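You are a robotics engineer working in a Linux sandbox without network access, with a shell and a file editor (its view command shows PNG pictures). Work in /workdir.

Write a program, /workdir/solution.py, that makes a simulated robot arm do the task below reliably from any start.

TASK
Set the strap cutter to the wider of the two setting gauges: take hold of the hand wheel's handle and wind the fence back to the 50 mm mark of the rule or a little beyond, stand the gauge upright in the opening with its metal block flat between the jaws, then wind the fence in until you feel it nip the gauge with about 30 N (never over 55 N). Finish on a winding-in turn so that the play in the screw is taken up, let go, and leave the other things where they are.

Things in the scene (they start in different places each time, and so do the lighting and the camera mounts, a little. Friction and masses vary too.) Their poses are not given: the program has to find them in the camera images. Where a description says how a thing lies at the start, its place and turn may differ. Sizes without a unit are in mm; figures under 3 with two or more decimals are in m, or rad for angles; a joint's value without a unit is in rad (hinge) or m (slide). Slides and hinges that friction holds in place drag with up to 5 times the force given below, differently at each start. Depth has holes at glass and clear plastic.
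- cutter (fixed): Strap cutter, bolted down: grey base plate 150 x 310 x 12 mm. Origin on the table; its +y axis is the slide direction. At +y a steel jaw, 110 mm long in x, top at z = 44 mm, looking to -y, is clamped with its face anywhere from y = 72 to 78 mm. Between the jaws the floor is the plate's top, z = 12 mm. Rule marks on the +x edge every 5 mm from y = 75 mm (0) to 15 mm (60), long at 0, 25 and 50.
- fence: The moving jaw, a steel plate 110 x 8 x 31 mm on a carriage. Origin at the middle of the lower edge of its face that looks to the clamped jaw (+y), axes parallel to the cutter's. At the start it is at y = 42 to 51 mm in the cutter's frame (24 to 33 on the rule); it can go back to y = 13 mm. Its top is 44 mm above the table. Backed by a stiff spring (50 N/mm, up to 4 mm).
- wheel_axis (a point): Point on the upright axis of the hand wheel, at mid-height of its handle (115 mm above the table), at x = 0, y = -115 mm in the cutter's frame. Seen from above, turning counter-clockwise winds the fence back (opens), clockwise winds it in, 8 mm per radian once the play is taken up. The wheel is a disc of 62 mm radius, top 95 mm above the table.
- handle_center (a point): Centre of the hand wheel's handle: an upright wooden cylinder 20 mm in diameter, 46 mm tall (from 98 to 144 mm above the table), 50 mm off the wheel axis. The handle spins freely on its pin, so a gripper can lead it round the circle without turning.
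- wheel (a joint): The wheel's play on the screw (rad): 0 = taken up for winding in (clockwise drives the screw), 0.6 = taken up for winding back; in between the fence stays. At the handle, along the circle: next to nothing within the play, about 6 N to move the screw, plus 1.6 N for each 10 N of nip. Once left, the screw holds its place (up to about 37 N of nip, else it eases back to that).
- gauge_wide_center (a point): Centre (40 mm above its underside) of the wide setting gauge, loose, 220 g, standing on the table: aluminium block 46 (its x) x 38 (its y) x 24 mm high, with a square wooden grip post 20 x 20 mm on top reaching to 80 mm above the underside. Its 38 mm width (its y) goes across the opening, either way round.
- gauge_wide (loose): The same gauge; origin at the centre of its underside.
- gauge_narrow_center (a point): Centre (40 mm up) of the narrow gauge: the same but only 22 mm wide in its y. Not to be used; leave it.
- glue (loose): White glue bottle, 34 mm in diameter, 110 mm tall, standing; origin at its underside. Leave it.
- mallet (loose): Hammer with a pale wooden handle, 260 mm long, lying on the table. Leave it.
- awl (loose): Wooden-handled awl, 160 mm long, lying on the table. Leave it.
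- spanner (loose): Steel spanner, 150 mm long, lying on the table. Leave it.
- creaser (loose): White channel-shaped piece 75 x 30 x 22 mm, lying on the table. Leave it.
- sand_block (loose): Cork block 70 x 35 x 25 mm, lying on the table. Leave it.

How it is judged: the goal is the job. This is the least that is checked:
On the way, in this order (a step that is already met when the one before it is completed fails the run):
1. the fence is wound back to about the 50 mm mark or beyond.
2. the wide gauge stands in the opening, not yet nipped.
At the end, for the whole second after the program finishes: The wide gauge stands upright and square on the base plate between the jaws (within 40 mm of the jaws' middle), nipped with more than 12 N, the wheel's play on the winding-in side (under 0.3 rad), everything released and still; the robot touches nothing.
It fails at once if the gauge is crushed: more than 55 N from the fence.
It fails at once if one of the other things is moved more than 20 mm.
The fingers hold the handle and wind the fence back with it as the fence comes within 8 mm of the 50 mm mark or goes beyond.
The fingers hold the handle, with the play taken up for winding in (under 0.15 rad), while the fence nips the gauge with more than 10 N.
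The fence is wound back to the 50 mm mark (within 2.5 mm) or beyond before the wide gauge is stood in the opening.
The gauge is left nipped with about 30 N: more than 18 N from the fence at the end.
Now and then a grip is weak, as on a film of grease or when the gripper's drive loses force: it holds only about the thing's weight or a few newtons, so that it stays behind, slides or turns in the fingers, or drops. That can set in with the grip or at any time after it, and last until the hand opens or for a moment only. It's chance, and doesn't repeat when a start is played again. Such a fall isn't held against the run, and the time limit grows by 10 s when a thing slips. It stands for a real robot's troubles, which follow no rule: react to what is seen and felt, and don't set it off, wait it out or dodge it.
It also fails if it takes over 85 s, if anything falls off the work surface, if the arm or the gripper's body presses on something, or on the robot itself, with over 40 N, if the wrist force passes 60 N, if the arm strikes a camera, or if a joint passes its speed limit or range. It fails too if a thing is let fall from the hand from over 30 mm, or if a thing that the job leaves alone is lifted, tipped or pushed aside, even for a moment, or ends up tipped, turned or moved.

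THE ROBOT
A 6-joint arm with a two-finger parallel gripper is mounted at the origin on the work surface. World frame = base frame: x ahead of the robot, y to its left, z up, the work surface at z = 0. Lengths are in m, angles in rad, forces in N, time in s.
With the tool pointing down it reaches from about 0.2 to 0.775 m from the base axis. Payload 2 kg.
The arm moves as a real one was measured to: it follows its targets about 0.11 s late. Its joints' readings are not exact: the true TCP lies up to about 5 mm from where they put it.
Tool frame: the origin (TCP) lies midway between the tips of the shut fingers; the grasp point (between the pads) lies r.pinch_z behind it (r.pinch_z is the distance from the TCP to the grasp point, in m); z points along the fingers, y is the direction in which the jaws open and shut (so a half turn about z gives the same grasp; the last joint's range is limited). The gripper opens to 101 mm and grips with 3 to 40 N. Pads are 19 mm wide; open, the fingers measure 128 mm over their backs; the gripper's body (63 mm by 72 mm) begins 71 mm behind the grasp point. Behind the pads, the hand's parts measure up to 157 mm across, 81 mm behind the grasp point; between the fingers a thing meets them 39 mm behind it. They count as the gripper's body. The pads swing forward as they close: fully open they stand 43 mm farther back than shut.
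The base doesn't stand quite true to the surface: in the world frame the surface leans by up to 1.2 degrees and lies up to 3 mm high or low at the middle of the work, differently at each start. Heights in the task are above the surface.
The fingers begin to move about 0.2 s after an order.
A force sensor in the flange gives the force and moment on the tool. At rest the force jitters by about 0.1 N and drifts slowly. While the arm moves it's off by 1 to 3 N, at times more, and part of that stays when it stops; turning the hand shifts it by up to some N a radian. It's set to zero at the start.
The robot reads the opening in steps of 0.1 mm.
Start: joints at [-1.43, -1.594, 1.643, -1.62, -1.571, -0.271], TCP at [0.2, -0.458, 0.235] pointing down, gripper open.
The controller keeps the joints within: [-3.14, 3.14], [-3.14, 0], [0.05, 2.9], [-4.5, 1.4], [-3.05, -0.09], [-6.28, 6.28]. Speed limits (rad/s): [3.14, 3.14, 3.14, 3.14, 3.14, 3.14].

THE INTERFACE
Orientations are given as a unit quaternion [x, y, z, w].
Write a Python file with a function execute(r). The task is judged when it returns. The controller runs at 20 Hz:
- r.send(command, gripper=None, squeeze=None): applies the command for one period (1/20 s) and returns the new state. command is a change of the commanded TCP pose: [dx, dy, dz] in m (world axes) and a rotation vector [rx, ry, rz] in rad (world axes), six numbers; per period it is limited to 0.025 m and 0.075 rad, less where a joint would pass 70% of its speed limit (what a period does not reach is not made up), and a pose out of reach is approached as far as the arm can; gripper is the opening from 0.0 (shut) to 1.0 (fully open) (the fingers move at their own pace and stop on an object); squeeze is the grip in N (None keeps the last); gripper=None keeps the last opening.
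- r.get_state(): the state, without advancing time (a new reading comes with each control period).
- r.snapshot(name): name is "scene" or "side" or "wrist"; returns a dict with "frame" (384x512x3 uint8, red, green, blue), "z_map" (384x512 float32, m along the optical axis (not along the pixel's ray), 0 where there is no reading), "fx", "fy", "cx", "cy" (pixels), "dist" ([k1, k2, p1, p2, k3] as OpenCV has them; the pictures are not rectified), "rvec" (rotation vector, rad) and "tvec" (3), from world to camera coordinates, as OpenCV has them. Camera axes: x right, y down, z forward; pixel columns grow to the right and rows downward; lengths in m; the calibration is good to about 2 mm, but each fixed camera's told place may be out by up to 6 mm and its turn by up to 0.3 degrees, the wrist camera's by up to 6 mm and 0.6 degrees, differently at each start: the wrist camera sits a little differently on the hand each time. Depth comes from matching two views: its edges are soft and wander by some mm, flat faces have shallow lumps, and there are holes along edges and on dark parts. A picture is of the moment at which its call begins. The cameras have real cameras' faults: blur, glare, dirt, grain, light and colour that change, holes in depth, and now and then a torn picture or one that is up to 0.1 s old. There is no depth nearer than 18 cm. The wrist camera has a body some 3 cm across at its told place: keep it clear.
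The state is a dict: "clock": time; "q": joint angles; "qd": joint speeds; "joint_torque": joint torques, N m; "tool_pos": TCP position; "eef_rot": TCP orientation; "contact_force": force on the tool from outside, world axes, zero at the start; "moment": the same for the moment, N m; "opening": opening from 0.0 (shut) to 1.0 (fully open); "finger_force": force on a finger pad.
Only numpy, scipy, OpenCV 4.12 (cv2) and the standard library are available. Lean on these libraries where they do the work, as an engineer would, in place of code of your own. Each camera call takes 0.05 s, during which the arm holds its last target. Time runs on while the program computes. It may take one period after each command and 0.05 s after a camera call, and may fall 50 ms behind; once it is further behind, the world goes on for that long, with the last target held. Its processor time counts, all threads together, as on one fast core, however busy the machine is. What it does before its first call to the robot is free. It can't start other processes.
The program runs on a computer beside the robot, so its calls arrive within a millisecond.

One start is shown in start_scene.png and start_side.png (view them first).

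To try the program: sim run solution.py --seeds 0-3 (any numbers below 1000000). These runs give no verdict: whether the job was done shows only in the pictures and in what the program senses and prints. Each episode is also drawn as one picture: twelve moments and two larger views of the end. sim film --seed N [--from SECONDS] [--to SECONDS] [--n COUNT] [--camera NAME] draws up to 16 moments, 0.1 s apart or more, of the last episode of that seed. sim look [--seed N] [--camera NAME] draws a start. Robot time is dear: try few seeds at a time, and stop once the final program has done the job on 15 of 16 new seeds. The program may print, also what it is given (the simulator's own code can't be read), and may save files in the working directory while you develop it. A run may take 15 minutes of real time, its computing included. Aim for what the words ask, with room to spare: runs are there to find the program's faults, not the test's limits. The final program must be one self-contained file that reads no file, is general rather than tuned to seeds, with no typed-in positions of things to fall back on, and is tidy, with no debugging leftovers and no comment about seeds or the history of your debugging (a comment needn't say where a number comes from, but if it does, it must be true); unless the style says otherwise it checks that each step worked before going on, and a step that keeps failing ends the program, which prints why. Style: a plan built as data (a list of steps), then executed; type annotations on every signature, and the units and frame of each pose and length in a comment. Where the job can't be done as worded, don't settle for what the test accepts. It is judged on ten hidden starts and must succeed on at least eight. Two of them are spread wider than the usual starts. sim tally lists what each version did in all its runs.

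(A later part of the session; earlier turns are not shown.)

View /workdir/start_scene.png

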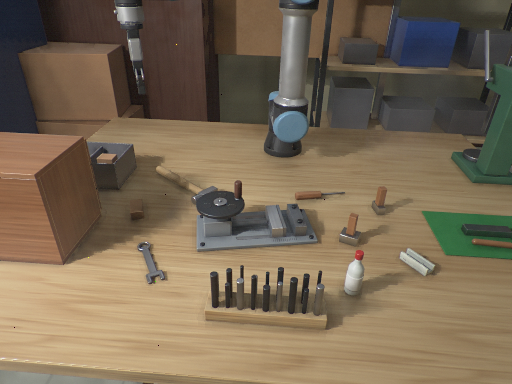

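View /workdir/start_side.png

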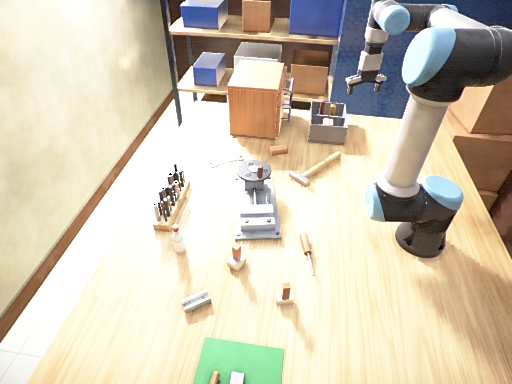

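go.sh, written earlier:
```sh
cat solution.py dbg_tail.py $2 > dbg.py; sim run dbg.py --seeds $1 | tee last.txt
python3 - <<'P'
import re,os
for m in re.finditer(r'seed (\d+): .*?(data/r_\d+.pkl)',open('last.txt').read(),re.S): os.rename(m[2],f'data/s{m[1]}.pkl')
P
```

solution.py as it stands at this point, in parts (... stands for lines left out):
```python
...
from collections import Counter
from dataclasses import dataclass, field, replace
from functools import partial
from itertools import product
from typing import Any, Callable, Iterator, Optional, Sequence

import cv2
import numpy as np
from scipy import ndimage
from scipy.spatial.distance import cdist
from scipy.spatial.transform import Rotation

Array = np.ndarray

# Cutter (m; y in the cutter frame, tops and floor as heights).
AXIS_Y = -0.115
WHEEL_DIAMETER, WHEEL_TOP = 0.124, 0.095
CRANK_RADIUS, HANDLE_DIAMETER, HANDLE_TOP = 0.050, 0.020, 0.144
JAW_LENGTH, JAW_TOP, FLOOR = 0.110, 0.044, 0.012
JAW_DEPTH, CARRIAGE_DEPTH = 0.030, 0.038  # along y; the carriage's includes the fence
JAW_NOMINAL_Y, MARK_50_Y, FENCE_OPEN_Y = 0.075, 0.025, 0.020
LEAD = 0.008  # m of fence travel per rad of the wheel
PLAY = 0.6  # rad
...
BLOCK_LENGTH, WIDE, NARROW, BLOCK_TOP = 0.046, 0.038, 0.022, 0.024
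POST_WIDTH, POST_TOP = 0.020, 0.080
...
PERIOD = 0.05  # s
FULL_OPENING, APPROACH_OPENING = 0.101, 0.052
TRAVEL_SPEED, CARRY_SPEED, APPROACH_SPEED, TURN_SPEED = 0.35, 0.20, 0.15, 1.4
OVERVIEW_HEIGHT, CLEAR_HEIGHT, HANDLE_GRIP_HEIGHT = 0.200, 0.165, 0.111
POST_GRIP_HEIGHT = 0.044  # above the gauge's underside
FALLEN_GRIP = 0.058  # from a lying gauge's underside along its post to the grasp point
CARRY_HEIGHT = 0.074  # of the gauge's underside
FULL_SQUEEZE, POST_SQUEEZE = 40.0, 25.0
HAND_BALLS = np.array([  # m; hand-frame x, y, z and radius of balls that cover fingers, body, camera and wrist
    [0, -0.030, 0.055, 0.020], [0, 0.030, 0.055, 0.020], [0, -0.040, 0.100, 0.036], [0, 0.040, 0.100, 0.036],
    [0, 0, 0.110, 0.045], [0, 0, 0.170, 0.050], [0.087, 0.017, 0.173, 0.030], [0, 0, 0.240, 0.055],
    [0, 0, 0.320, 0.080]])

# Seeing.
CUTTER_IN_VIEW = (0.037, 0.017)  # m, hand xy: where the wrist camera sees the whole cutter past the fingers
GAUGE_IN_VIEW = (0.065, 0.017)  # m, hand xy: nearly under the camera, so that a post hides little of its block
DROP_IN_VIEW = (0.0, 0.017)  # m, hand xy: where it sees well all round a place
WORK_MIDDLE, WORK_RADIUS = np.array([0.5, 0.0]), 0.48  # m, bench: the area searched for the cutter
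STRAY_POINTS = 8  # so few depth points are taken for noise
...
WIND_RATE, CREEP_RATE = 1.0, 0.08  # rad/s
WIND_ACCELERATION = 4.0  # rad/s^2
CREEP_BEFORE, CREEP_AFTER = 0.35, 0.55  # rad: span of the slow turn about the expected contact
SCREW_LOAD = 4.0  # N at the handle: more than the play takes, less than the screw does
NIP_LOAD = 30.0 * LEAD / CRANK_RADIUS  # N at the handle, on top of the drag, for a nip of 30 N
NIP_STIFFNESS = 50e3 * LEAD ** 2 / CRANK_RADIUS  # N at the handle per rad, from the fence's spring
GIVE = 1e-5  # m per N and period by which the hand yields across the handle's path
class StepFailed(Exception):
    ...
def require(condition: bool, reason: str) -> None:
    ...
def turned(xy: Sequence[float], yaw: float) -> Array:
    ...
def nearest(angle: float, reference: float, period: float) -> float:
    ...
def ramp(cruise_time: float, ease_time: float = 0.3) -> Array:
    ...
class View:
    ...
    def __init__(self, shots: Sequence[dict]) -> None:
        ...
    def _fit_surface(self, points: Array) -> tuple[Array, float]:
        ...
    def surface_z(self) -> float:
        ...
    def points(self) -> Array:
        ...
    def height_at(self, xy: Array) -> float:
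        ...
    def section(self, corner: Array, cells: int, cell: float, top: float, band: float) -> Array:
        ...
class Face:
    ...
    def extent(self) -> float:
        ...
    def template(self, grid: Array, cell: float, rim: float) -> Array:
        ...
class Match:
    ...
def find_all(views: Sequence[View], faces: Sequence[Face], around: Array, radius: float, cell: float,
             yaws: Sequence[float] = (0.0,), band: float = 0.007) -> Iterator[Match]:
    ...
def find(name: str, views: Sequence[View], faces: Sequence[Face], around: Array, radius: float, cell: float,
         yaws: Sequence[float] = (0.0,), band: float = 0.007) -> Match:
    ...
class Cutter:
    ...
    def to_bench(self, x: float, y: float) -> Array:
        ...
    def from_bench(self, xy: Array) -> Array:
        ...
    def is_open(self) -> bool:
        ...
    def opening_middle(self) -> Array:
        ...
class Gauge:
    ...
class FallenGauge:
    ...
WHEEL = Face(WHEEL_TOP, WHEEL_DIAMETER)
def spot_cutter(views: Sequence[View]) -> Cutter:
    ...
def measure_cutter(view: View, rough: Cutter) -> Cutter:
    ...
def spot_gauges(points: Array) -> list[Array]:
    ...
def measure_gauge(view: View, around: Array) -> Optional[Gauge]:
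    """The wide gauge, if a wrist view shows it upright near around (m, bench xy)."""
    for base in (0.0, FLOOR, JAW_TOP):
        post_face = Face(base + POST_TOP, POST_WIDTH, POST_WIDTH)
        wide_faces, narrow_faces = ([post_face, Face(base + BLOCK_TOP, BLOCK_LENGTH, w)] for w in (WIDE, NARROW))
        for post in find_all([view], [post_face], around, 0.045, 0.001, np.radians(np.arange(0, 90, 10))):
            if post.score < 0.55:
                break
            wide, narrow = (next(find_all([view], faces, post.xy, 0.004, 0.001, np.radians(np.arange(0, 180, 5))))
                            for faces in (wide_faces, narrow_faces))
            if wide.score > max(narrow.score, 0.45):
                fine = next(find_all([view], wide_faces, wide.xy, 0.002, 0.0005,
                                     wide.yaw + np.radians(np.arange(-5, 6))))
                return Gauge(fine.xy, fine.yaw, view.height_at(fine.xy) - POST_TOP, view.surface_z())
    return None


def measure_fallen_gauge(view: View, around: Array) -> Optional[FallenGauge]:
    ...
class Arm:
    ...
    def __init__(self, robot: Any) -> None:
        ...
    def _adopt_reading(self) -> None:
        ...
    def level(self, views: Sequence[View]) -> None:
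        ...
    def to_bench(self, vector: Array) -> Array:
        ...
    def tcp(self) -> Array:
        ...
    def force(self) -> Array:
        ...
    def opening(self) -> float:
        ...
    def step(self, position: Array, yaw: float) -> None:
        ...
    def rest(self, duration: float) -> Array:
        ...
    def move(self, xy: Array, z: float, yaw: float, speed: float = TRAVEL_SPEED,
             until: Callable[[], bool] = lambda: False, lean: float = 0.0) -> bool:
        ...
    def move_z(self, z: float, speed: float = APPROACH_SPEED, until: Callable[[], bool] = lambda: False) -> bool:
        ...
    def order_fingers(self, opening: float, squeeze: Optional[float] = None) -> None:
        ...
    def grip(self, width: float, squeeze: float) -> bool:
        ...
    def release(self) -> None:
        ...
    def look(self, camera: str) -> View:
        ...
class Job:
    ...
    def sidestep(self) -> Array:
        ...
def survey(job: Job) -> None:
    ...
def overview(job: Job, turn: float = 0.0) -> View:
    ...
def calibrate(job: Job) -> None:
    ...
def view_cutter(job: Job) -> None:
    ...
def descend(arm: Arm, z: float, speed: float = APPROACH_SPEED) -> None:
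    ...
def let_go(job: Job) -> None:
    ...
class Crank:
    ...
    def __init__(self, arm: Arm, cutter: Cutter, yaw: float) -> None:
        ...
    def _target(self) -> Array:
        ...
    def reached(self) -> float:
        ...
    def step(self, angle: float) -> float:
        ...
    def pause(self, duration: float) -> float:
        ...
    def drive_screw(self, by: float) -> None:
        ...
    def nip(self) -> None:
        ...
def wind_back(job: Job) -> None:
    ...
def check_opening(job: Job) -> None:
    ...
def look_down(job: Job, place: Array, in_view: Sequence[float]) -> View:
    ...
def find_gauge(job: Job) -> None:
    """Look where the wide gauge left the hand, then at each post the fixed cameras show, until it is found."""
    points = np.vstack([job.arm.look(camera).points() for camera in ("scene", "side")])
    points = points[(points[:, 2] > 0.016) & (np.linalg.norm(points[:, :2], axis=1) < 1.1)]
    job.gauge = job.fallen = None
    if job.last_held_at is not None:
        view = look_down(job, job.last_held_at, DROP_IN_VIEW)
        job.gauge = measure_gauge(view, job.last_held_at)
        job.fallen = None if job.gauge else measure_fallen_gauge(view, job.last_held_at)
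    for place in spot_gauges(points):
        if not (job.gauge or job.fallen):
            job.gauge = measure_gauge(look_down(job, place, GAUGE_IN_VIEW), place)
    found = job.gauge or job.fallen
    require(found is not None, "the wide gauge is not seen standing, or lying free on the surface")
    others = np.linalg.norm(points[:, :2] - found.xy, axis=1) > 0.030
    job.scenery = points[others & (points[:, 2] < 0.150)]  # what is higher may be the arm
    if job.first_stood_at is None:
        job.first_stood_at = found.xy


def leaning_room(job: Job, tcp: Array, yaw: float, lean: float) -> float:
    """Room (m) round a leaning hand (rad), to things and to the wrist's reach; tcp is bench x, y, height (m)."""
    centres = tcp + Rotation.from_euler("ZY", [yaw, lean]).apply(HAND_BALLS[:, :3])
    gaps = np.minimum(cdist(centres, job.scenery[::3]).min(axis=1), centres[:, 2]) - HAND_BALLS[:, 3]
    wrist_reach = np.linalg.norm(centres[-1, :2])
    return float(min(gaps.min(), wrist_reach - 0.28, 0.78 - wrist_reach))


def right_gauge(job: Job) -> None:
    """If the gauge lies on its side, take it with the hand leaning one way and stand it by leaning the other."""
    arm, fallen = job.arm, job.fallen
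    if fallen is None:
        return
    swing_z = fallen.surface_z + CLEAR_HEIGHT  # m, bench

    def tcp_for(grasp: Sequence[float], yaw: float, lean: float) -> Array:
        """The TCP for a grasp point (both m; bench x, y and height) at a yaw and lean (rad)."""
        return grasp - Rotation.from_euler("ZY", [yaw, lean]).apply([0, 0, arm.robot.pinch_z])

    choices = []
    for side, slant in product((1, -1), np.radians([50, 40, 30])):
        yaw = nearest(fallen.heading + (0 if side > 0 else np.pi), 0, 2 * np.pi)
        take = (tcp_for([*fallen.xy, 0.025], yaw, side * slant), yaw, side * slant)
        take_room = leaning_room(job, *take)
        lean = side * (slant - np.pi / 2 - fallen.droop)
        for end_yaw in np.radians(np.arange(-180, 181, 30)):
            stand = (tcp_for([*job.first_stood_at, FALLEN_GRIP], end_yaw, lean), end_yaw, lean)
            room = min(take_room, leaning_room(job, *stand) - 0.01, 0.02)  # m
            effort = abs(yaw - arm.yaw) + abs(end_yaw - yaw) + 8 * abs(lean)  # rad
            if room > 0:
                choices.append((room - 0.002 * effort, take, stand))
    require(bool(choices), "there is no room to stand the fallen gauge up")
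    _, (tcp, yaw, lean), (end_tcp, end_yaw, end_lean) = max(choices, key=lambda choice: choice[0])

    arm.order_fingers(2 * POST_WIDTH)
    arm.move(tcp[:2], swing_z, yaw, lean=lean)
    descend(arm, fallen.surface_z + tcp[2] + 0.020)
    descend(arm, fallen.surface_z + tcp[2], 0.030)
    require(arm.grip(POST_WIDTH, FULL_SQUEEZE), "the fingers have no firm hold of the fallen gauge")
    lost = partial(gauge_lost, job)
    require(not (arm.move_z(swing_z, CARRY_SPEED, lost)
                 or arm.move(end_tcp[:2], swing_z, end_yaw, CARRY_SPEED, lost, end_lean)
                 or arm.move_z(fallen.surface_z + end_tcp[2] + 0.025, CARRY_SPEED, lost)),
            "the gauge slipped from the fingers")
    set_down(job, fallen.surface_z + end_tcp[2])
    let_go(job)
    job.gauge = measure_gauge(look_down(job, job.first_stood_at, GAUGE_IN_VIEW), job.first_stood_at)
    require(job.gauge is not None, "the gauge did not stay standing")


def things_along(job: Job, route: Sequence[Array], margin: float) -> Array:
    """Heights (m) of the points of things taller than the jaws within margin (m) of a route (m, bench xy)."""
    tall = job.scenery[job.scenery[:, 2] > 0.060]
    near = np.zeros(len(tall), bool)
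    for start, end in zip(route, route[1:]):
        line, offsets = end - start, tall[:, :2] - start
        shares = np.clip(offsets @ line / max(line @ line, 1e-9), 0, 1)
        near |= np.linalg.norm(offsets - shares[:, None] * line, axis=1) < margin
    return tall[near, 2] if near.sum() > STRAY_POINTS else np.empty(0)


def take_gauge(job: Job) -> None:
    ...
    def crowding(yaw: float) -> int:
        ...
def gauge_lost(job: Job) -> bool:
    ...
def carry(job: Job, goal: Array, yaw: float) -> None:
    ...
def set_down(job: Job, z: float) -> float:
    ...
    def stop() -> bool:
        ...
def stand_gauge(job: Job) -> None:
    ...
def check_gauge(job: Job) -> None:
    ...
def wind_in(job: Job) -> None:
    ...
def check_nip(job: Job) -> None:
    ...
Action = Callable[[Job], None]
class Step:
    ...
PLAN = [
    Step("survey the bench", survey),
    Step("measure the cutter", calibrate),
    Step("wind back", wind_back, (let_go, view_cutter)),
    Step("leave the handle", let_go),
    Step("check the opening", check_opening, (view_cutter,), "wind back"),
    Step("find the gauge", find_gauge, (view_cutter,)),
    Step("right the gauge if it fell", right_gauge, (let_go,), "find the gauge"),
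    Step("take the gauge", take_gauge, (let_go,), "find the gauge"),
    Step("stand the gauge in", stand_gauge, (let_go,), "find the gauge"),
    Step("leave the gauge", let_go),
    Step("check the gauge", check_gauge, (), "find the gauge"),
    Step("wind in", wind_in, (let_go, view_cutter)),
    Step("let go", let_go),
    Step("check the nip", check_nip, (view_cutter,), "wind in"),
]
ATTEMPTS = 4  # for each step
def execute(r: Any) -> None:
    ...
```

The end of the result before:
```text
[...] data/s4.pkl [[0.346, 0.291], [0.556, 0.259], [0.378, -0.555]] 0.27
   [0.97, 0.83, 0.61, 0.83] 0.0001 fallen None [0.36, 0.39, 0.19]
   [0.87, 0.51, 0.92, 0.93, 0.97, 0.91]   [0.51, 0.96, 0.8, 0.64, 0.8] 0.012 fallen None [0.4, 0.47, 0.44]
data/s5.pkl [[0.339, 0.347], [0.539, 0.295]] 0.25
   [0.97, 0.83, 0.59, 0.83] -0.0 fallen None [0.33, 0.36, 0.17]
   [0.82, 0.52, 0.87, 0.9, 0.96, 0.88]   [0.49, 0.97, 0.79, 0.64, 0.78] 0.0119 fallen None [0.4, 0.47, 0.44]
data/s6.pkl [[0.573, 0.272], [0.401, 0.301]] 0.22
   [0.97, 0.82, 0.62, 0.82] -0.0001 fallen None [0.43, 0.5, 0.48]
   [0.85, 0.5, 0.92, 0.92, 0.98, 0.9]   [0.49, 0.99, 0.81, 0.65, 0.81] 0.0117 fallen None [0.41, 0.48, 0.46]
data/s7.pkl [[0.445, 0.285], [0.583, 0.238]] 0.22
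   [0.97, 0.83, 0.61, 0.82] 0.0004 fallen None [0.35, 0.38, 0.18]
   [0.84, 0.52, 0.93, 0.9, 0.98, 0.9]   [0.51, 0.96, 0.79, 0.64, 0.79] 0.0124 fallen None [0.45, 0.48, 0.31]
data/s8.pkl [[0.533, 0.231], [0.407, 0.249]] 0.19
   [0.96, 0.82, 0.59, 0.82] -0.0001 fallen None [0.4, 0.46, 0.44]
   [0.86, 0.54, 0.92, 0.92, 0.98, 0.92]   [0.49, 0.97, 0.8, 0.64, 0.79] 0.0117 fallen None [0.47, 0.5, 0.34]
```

```bash
cd /workdir; sed -i 's/post.score < 0.55/post.score < 0.65/' solution.py; sed -i '/INJ weak/d; s/n==27/n==22/; s/n==31/n==26/' inj1.py; bash go.sh 12-14 inj1.py
```

```text
seed 12: ran (36.64 s, 1.64 s of it while the program computed)
  peaks (forces smoothed over 0.04 s; joint_speed as a share of its limit): {'wrist_N': 7.02, 'joint_speed': 0.63}
  printed:
    6.2 calibrate axis [ 0.6168 -0.1847] yaw -0.151 z -0.0022 handle 1.670 fence 48.2 jaw 76.3 cam [-0.0018 -0.    ]
    12.8 wind_back
    15.2 check_opening axis [ 0.6172 -0.1847] yaw -0.150 z -0.0022 handle -0.664 fence 20.3 jaw 76.0
    17.5 find_gauge G [0.5426 0.1898] (c [-0.1299  0.2442]) yaw 1.152 base 0.2 z -0.0037
    17.5 right_gauge
    20.8 take_gauge
    21.2 stand_gauge
    'stand the gauge in' failed: the gauge slipped from the fingers
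    23.8 find_gauge G [0.5425 0.1903] (c [-0.1301  0.2446]) yaw 1.152 base 0.0 z -0.0037
    23.8 right_gauge
    26.2 take_gauge
    INJ drop
    27.3 stand_gauge
    'stand the gauge in' failed: the gauge slipped from the fingers
    29.9 find_gaugeFallenGauge(xy=array([0.4442, 0.2333]), heading=2.6878070480712672, droop=0.15994065092345958, surface_z=-0.003374488132033393)
    29.9 right_gauge
    'right the gauge if it fell' failed: there is no room to stand the fallen gauge up
    31.7 find_gaugeFallenGauge(xy=array([0.4452, 0.2333]), heading=2.6878070480712672, droop=0.15339093202777557, surface_z=-0.00345080336027781)
    31.7 right_gauge
    'right the gauge if it fell' failed: there is no room to stand the fallen gauge up
    33.5 find_gaugeFallenGauge(xy=array([0.4442, 0.2333]), heading=2.6878070480712672, droop=0.16291819611958594, surface_z=-0.0035005608476897376)
    33.5 right_gauge
    'right the gauge if it fell' failed: there is no room to stand the fallen gauge up
    35.3 find_gaugeFallenGauge(xy=array([0.4442, 0.2333]), heading=2.722713633111154, droop=0.15765277807688324, surface_z=-0.0033616408447538215)
    35.3 right_gauge
    'right the gauge if it fell' failed: there is no room to stand the fallen gauge up
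    giving up after 4 attempts at 'right the gauge if it fell'
    data/r_065750.pkl
seed 13: ran (31.12 s, 1.52 s of it while the program computed)
  peaks (forces smoothed over 0.04 s; joint_speed as a share of its limit): {'wrist_N': 6.96, 'joint_speed': 0.67}
  printed:
    6.0 calibrate axis [ 0.4722 -0.1735] yaw -0.109 z 0.0093 handle 1.852 fence 50.6 jaw 76.1 cam [0.0015 0.0022]
    12.6 wind_back
    14.9 check_opening axis [ 0.4722 -0.1735] yaw -0.106 z 0.0093 handle -0.580 fence 20.5 jaw 75.9
    17.6 find_gauge G [0.2852 0.3118] (c [-0.2374  0.3478]) yaw 2.897 base 0.2 z 0.0065
    17.6 right_gauge
    20.1 take_gauge
    INJ drop
    21.7 stand_gauge
    'stand the gauge in' failed: the gauge slipped from the fingers
    24.3 find_gaugeFallenGauge(xy=array([0.2949, 0.1329]), heading=4.433136300065597, droop=0.1605974801662937, surface_z=0.007481128301180584)
    24.3 right_gauge
    'right the gauge if it fell' failed: there is no room to stand the fallen gauge up
    26.1 find_gaugeFallenGauge(xy=array([0.2949, 0.1319]), heading=4.39822971502571, droop=0.16949144172511654, surface_z=0.007634498231247955)
    26.1 right_gauge
    'right the gauge if it fell' failed: there is no room to stand the fallen gauge up
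    27.9 find_gaugeFallenGauge(xy=array([0.2959, 0.1319]), heading=4.39822971502571, droop=0.15790247256950854, surface_z=0.00755410186912403)
    27.9 right_gauge
    'right the gauge if it fell' failed: there is no room to stand the fallen gauge up
    29.8 find_gaugeFallenGauge(xy=array([0.2949, 0.1319]), heading=4.39822971502571, droop=0.15039800344247609, surface_z=0.007515772526310749)
    29.8 right_gauge
    'right the gauge if it fell' failed: there is no room to stand the fallen gauge up
    giving up after 4 attempts at 'right the gauge if it fell'
    data/r_673830.pkl
seed 14: ran (68.33 s, 1.08 s of it while the program computed)
  peaks (forces smoothed over 0.04 s; joint_speed as a share of its limit): {'wrist_N': 10.68, 'joint_speed': 0.53}
  printed:
    6.4 calibrate axis [ 0.6732 -0.1   ] yaw 0.193 z -0.0029 handle 2.520 fence 45.7 jaw 76.8 cam [0.0036 0.002 ]
    12.5 wind_back
    14.9 check_opening axis [ 0.6737 -0.1   ] yaw 0.193 z -0.0029 handle -0.312 fence 21.2 jaw 77.1
    17.4 find_gauge G [0.5033 0.3451] (c [-0.0819  0.3545]) yaw 1.466 base 0.0 z -0.0048
    17.4 right_gauge
    20.6 take_gauge
    INJ drop
    22.2 stand_gauge
    'stand the gauge in' failed: the gauge slipped from the fingers
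    24.8 find_gaugeFallenGauge(xy=array([0.4891, 0.1607]), heading=4.29350995990605, droop=0.2245922738846147, surface_z=-0.004203098067621536)
    38.6 right_gauge G [0.5073 0.3391] (c [-0.0791  0.3478]) yaw 2.112 base 0.1 z -0.0044
    43.2 take_gauge
    49.4 stand_gauge
    52.2 check_gauge axis [ 0.6737 -0.0995] yaw 0.194 z -0.0030 handle -0.319 fence 20.4 jaw 77.1 G [0.6433 0.0617] (c [0.0011 0.049 ]) yaw 0.209 base 12.0 z -0.0030
    nip felt: 31 N
    64.7 wind_in
    67.0 check_nip axis [ 0.6732 -0.0995] yaw 0.189 z -0.0030 handle 2.956 fence 39.6 jaw 76.9
    the cutter is set to the wide gauge
    data/r_721296.pkl
seed 12 drawn, picture: /workdir/pics/film_20_12.png
seed 13 drawn, picture: /workdir/pics/film_20_13.png
seed 14 drawn, picture: /workdir/pics/film_20_14.png
3 run
```

```bash
cd /workdir; python3 -c "
import cv2,numpy as np
cv2.imwrite('m.png',np.vstack([cv2.imread(f'pics/film_20_{s}.png')[675:] for s in (12,13)]))"; sim film --seed 14 --from 26 --to 38 --n 12 --camera scene
```

View /workdir/m.png

View /workdir/pics/part_4_14.png

```text
picture: /workdir/pics/part_4_14.png
```

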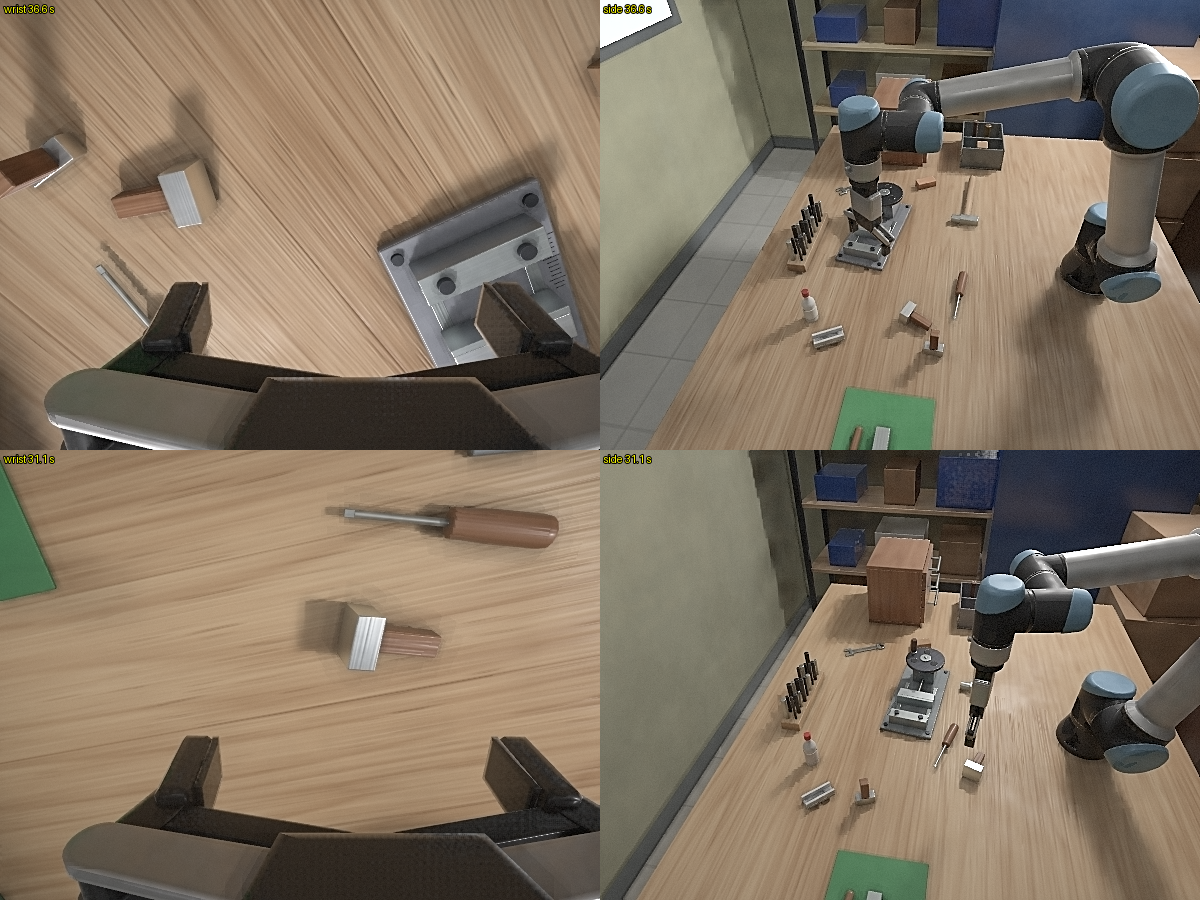

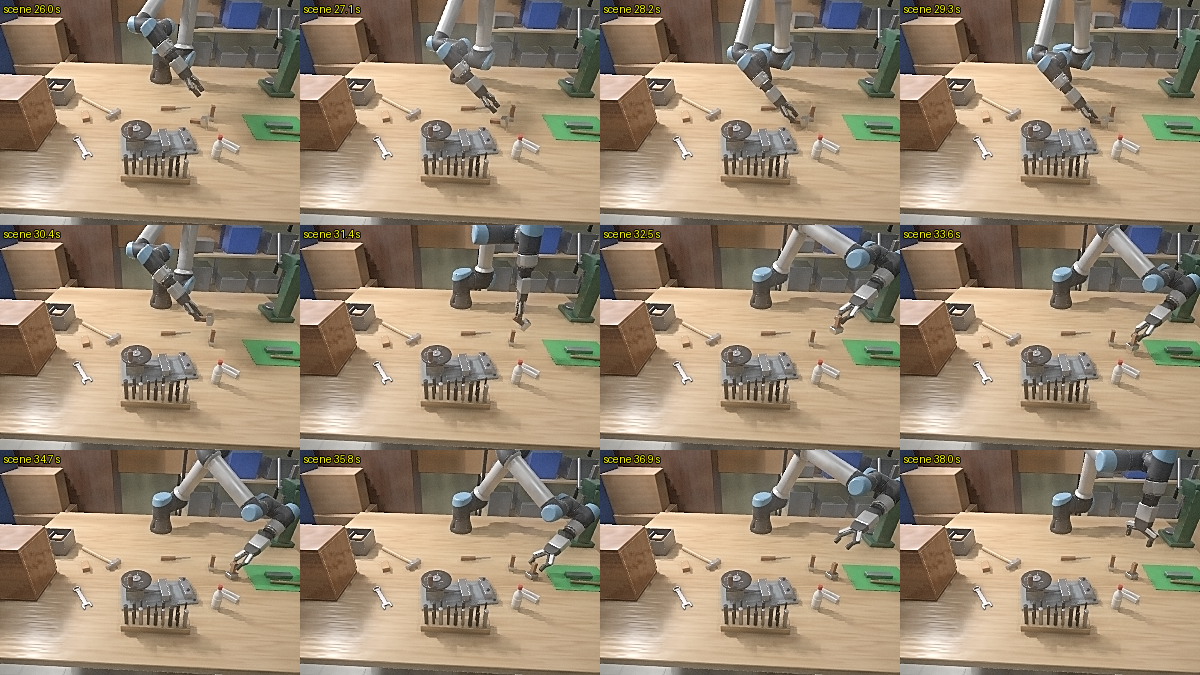

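```bash
cd /workdir; python3 - <<'E'
s=open('solution.py').read()
def sub(a,b):
    global s
    assert s.count(a)==1,(a,s.count(a)); s=s.replace(a,b)
def between(a,b,new):
    global s
    i=s.index(a);j=s.index(b,i);s=s[:i]+new+s[j:]
between("    [0, -0.030, 0.055","\n\n# Seeing","""    [0, -0.026, 0.020, 0.010], [0, 0.026, 0.020, 0.010], [0, -0.030, 0.055, 0.020], [0, 0.030, 0.055, 0.020],
    [0, -0.040, 0.100, 0.036], [0, 0.040, 0.100, 0.036], [0, 0, 0.110, 0.042], [0, 0, 0.170, 0.050],
    [0.087, 0.017, 0.173, 0.030], [0, 0, 0.240, 0.055], [0, 0, 0.320, 0.100]])
EASY_LEAN = 0.87  # rad the hand leans at most, given the choice
SETTLING_TILT = 0.40  # rad of tilt from which a gauge on its lower edge rocks onto its underside""")
sub('''def ramp(''','''def distance_to_stretch(points: Array, start: Array, end: Array) -> Array:
    """Distances in plan from the points to the stretch between start and end (all m, bench)."""
    line, offsets = end - start, points[:, :2] - start
    shares = np.clip(offsets @ line / max(line @ line, 1e-9), 0, 1)
    return np.linalg.norm(offsets - shares[:, None] * line, axis=1)


def ramp(''')
between("    tall = job.scenery[job","    return tall[near",'''    tall = job.scenery[(job.scenery[:, 2] > 0.060) & (job.scenery[:, 2] < 0.150)]
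    near = np.min([distance_to_stretch(tall, *leg) for leg in zip(route, route[1:])], axis=0) < margin
''')
sub('''    points = points[(points[:, 2] > 0.016) & (np.linalg.norm(points[:, :2], axis=1) < 1.1)]
''','''    points = points[(points[:, 2] > 0.016) & (np.linalg.norm(points[:, :2], axis=1) < 1.1)]
    of_arm = (points[:, 2] > 0.150) & (distance_to_stretch(points, np.zeros(2), job.arm.position[:2]) < 0.28)
    points = points[~of_arm]
''')
between("    others = np.linalg.norm(points[:, :2] - found.xy","    if job.first_stood_at is","    job.scenery = points[np.linalg.norm(points[:, :2] - found.xy, axis=1) > 0.030]\n")
sub("    gaps = np.minimum(cdist(centres, job.scenery[::3]).min(axis=1), centres[:, 2]) - HAND_BALLS[:, 3]","    gaps = np.minimum(things.query(centres, STRAY_POINTS)[0][:, -1], centres[:, 2]) - HAND_BALLS[:, 3]")
sub("def leaning_room(job: Job,","def leaning_room(things: KDTree,")
s=s.replace("leaning_room(job, ","leaning_room(things, ")
sub("from scipy.spatial.distance import cdist","from scipy.spatial import KDTree")
sub("wrist_reach - 0.28","wrist_reach - 0.24")
sub("    choices = []\n","    things, choices = KDTree(job.scenery), []\n")
sub("[50, 40, 30]","[50, 40, 30, 20, 10]")
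sub("        lean = side * (slant - np.pi / 2 - fallen.droop)\n","""        upright_lean = np.pi / 2 + fallen.droop - slant  # rad
        tilt = np.clip(upright_lean - EASY_LEAN, 0, SETTLING_TILT)  # rad
        lean = -side * (upright_lean - tilt)
        height = FALLEN_GRIP * np.cos(tilt) + 0.030 * np.sin(tilt)  # m, of the grasp point at touchdown
""")
sub("tcp_for([*job.first_stood_at, FALLEN_GRIP]","tcp_for([*job.first_stood_at, height]")
sub("8 * abs(lean)","8 * upright_lean")
open('solution.py','w').write(s)
E
bash go.sh 12-13 inj1.py; sed 's/n==22/n==33/; s/n==26/n==37/' inj1.py > inj3.py;  bash go.sh 15 inj3.py
```

```text
seed 12: ran (56.05 s, 1.2 s of it while the program computed)
  peaks (forces smoothed over 0.04 s; joint_speed as a share of its limit): {'wrist_N': 10.28, 'joint_speed': 0.63}
  printed:
    6.2 calibrate axis [ 0.6168 -0.1847] yaw -0.152 z -0.0022 handle 1.670 fence 48.2 jaw 75.8 cam [-0.0018 -0.    ]
    12.9 wind_back
    15.2 check_opening axis [ 0.6172 -0.1852] yaw -0.150 z -0.0022 handle -0.656 fence 20.8 jaw 76.5
    17.6 find_gauge G [0.5426 0.19  ] (c [-0.1301  0.2448]) yaw 1.152 base 0.2 z -0.0037
    17.6 right_gauge
    20.8 take_gauge
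    INJ drop
    22.4 stand_gauge
    'stand the gauge in' failed: the gauge slipped from the fingers
    25.0 find_gauge G [0.5791 0.1014] (c [-0.0807  0.1627]) yaw 0.698 base 0.2 z -0.0030
    25.0 right_gauge
    27.6 take_gauge
    36.3 stand_gauge
    39.1 check_gauge axis [ 0.6168 -0.1852] yaw -0.152 z -0.0023 handle -0.650 fence 20.9 jaw 76.6 G [ 0.64   -0.0234] (c [-0.0015  0.0485]) yaw 3.019 base 12.2 z -0.0023
    nip felt: 30 N
    52.5 wind_in
    54.7 check_nip axis [ 0.6168 -0.1847] yaw -0.151 z -0.0023 handle 2.710 fence 38.7 jaw 76.5
    the cutter is set to the wide gauge
    data/r_065750.pkl
seed 13: ran (51.69 s, 1.04 s of it while the program computed)
  peaks (forces smoothed over 0.04 s; joint_speed as a share of its limit): {'wrist_N': 10.72, 'joint_speed': 0.67}
  printed:
    6.0 calibrate axis [ 0.4722 -0.1737] yaw -0.109 z 0.0093 handle 1.849 fence 51.2 jaw 76.6 cam [0.0015 0.0024]
    12.6 wind_back
    15.0 check_opening axis [ 0.4722 -0.1737] yaw -0.108 z 0.0093 handle -0.513 fence 20.5 jaw 76.5
    17.7 find_gauge G [0.2853 0.312 ] (c [-0.2382  0.3478]) yaw 2.897 base 0.3 z 0.0065
    17.7 right_gauge
    20.2 take_gauge
    INJ drop
    21.7 stand_gauge
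    'stand the gauge in' failed: the gauge slipped from the fingers
    24.4 find_gauge G [0.3336 0.2266] (c [-0.181   0.2681]) yaw 2.967 base 0.3 z 0.0075
    24.4 right_gauge
    26.7 take_gauge
    32.8 stand_gauge
    35.6 check_gauge axis [ 0.4722 -0.1737] yaw -0.110 z 0.0093 handle -0.518 fence 20.5 jaw 76.5 G [ 0.4881 -0.0107] (c [-0.002   0.0488]) yaw 3.072 base 12.3 z 0.0093
    nip felt: 30 N
    48.2 wind_in
    50.4 check_nip axis [ 0.4722 -0.1737] yaw -0.106 z 0.0093 handle 2.769 fence 39.1 jaw 76.9
    the cutter is set to the wide gauge
    data/r_673830.pkl
seed 12 drawn, picture: /workdir/pics/film_22_12.png
seed 13 drawn, picture: /workdir/pics/film_22_13.png
2 run
seed 15: ran (69.03 s, 1.18 s of it while the program computed)
  peaks (forces smoothed over 0.04 s; joint_speed as a share of its limit): {'wrist_N': 10.76, 'joint_speed': 0.64}
  printed:
    6.0 calibrate axis [ 0.5795 -0.2102] yaw -0.216 z 0.0007 handle 1.813 fence 45.4 jaw 75.8 cam [-0.0018 -0.0049]
    12.4 wind_back
    14.8 check_opening axis [ 0.5795 -0.2107] yaw -0.217 z 0.0006 handle -0.807 fence 21.3 jaw 76.6
    17.3 find_gauge G [0.4829 0.2372] (c [-0.1906  0.3017]) yaw 0.768 base -0.0 z -0.0014
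    17.3 right_gauge
    20.3 take_gauge
    INJ drop
    22.4 stand_gauge
    'stand the gauge in' failed: the gauge slipped from the fingers
    25.1 find_gaugeFallenGauge(xy=array([0.5666, 0.1666]), heading=7.67944870877505, droop=0.15452344351240818, surface_z=-4.527458185410449e-06)
    39.8 right_gauge G [0.4834 0.2422] (c [-0.1912  0.3067]) yaw -0.017 base -0.2 z -0.0011
    43.2 take_gauge
    49.2 stand_gauge
    52.0 check_gauge axis [ 0.5795 -0.2107] yaw -0.215 z 0.0006 handle -0.807 fence 21.3 jaw 76.5 G [ 0.6135 -0.0506] (c [-0.001   0.0487]) yaw 2.932 base 11.9 z 0.0006
    nip felt: 29 N
    65.4 wind_in
    67.7 check_nip axis [ 0.5795 -0.2102] yaw -0.221 z 0.0006 handle 2.587 fence 38.7 jaw 76.3
    the cutter is set to the wide gauge
    data/r_524515.pkl
seed 15 drawn, picture: /workdir/pics/film_23_15.png
1 run
```

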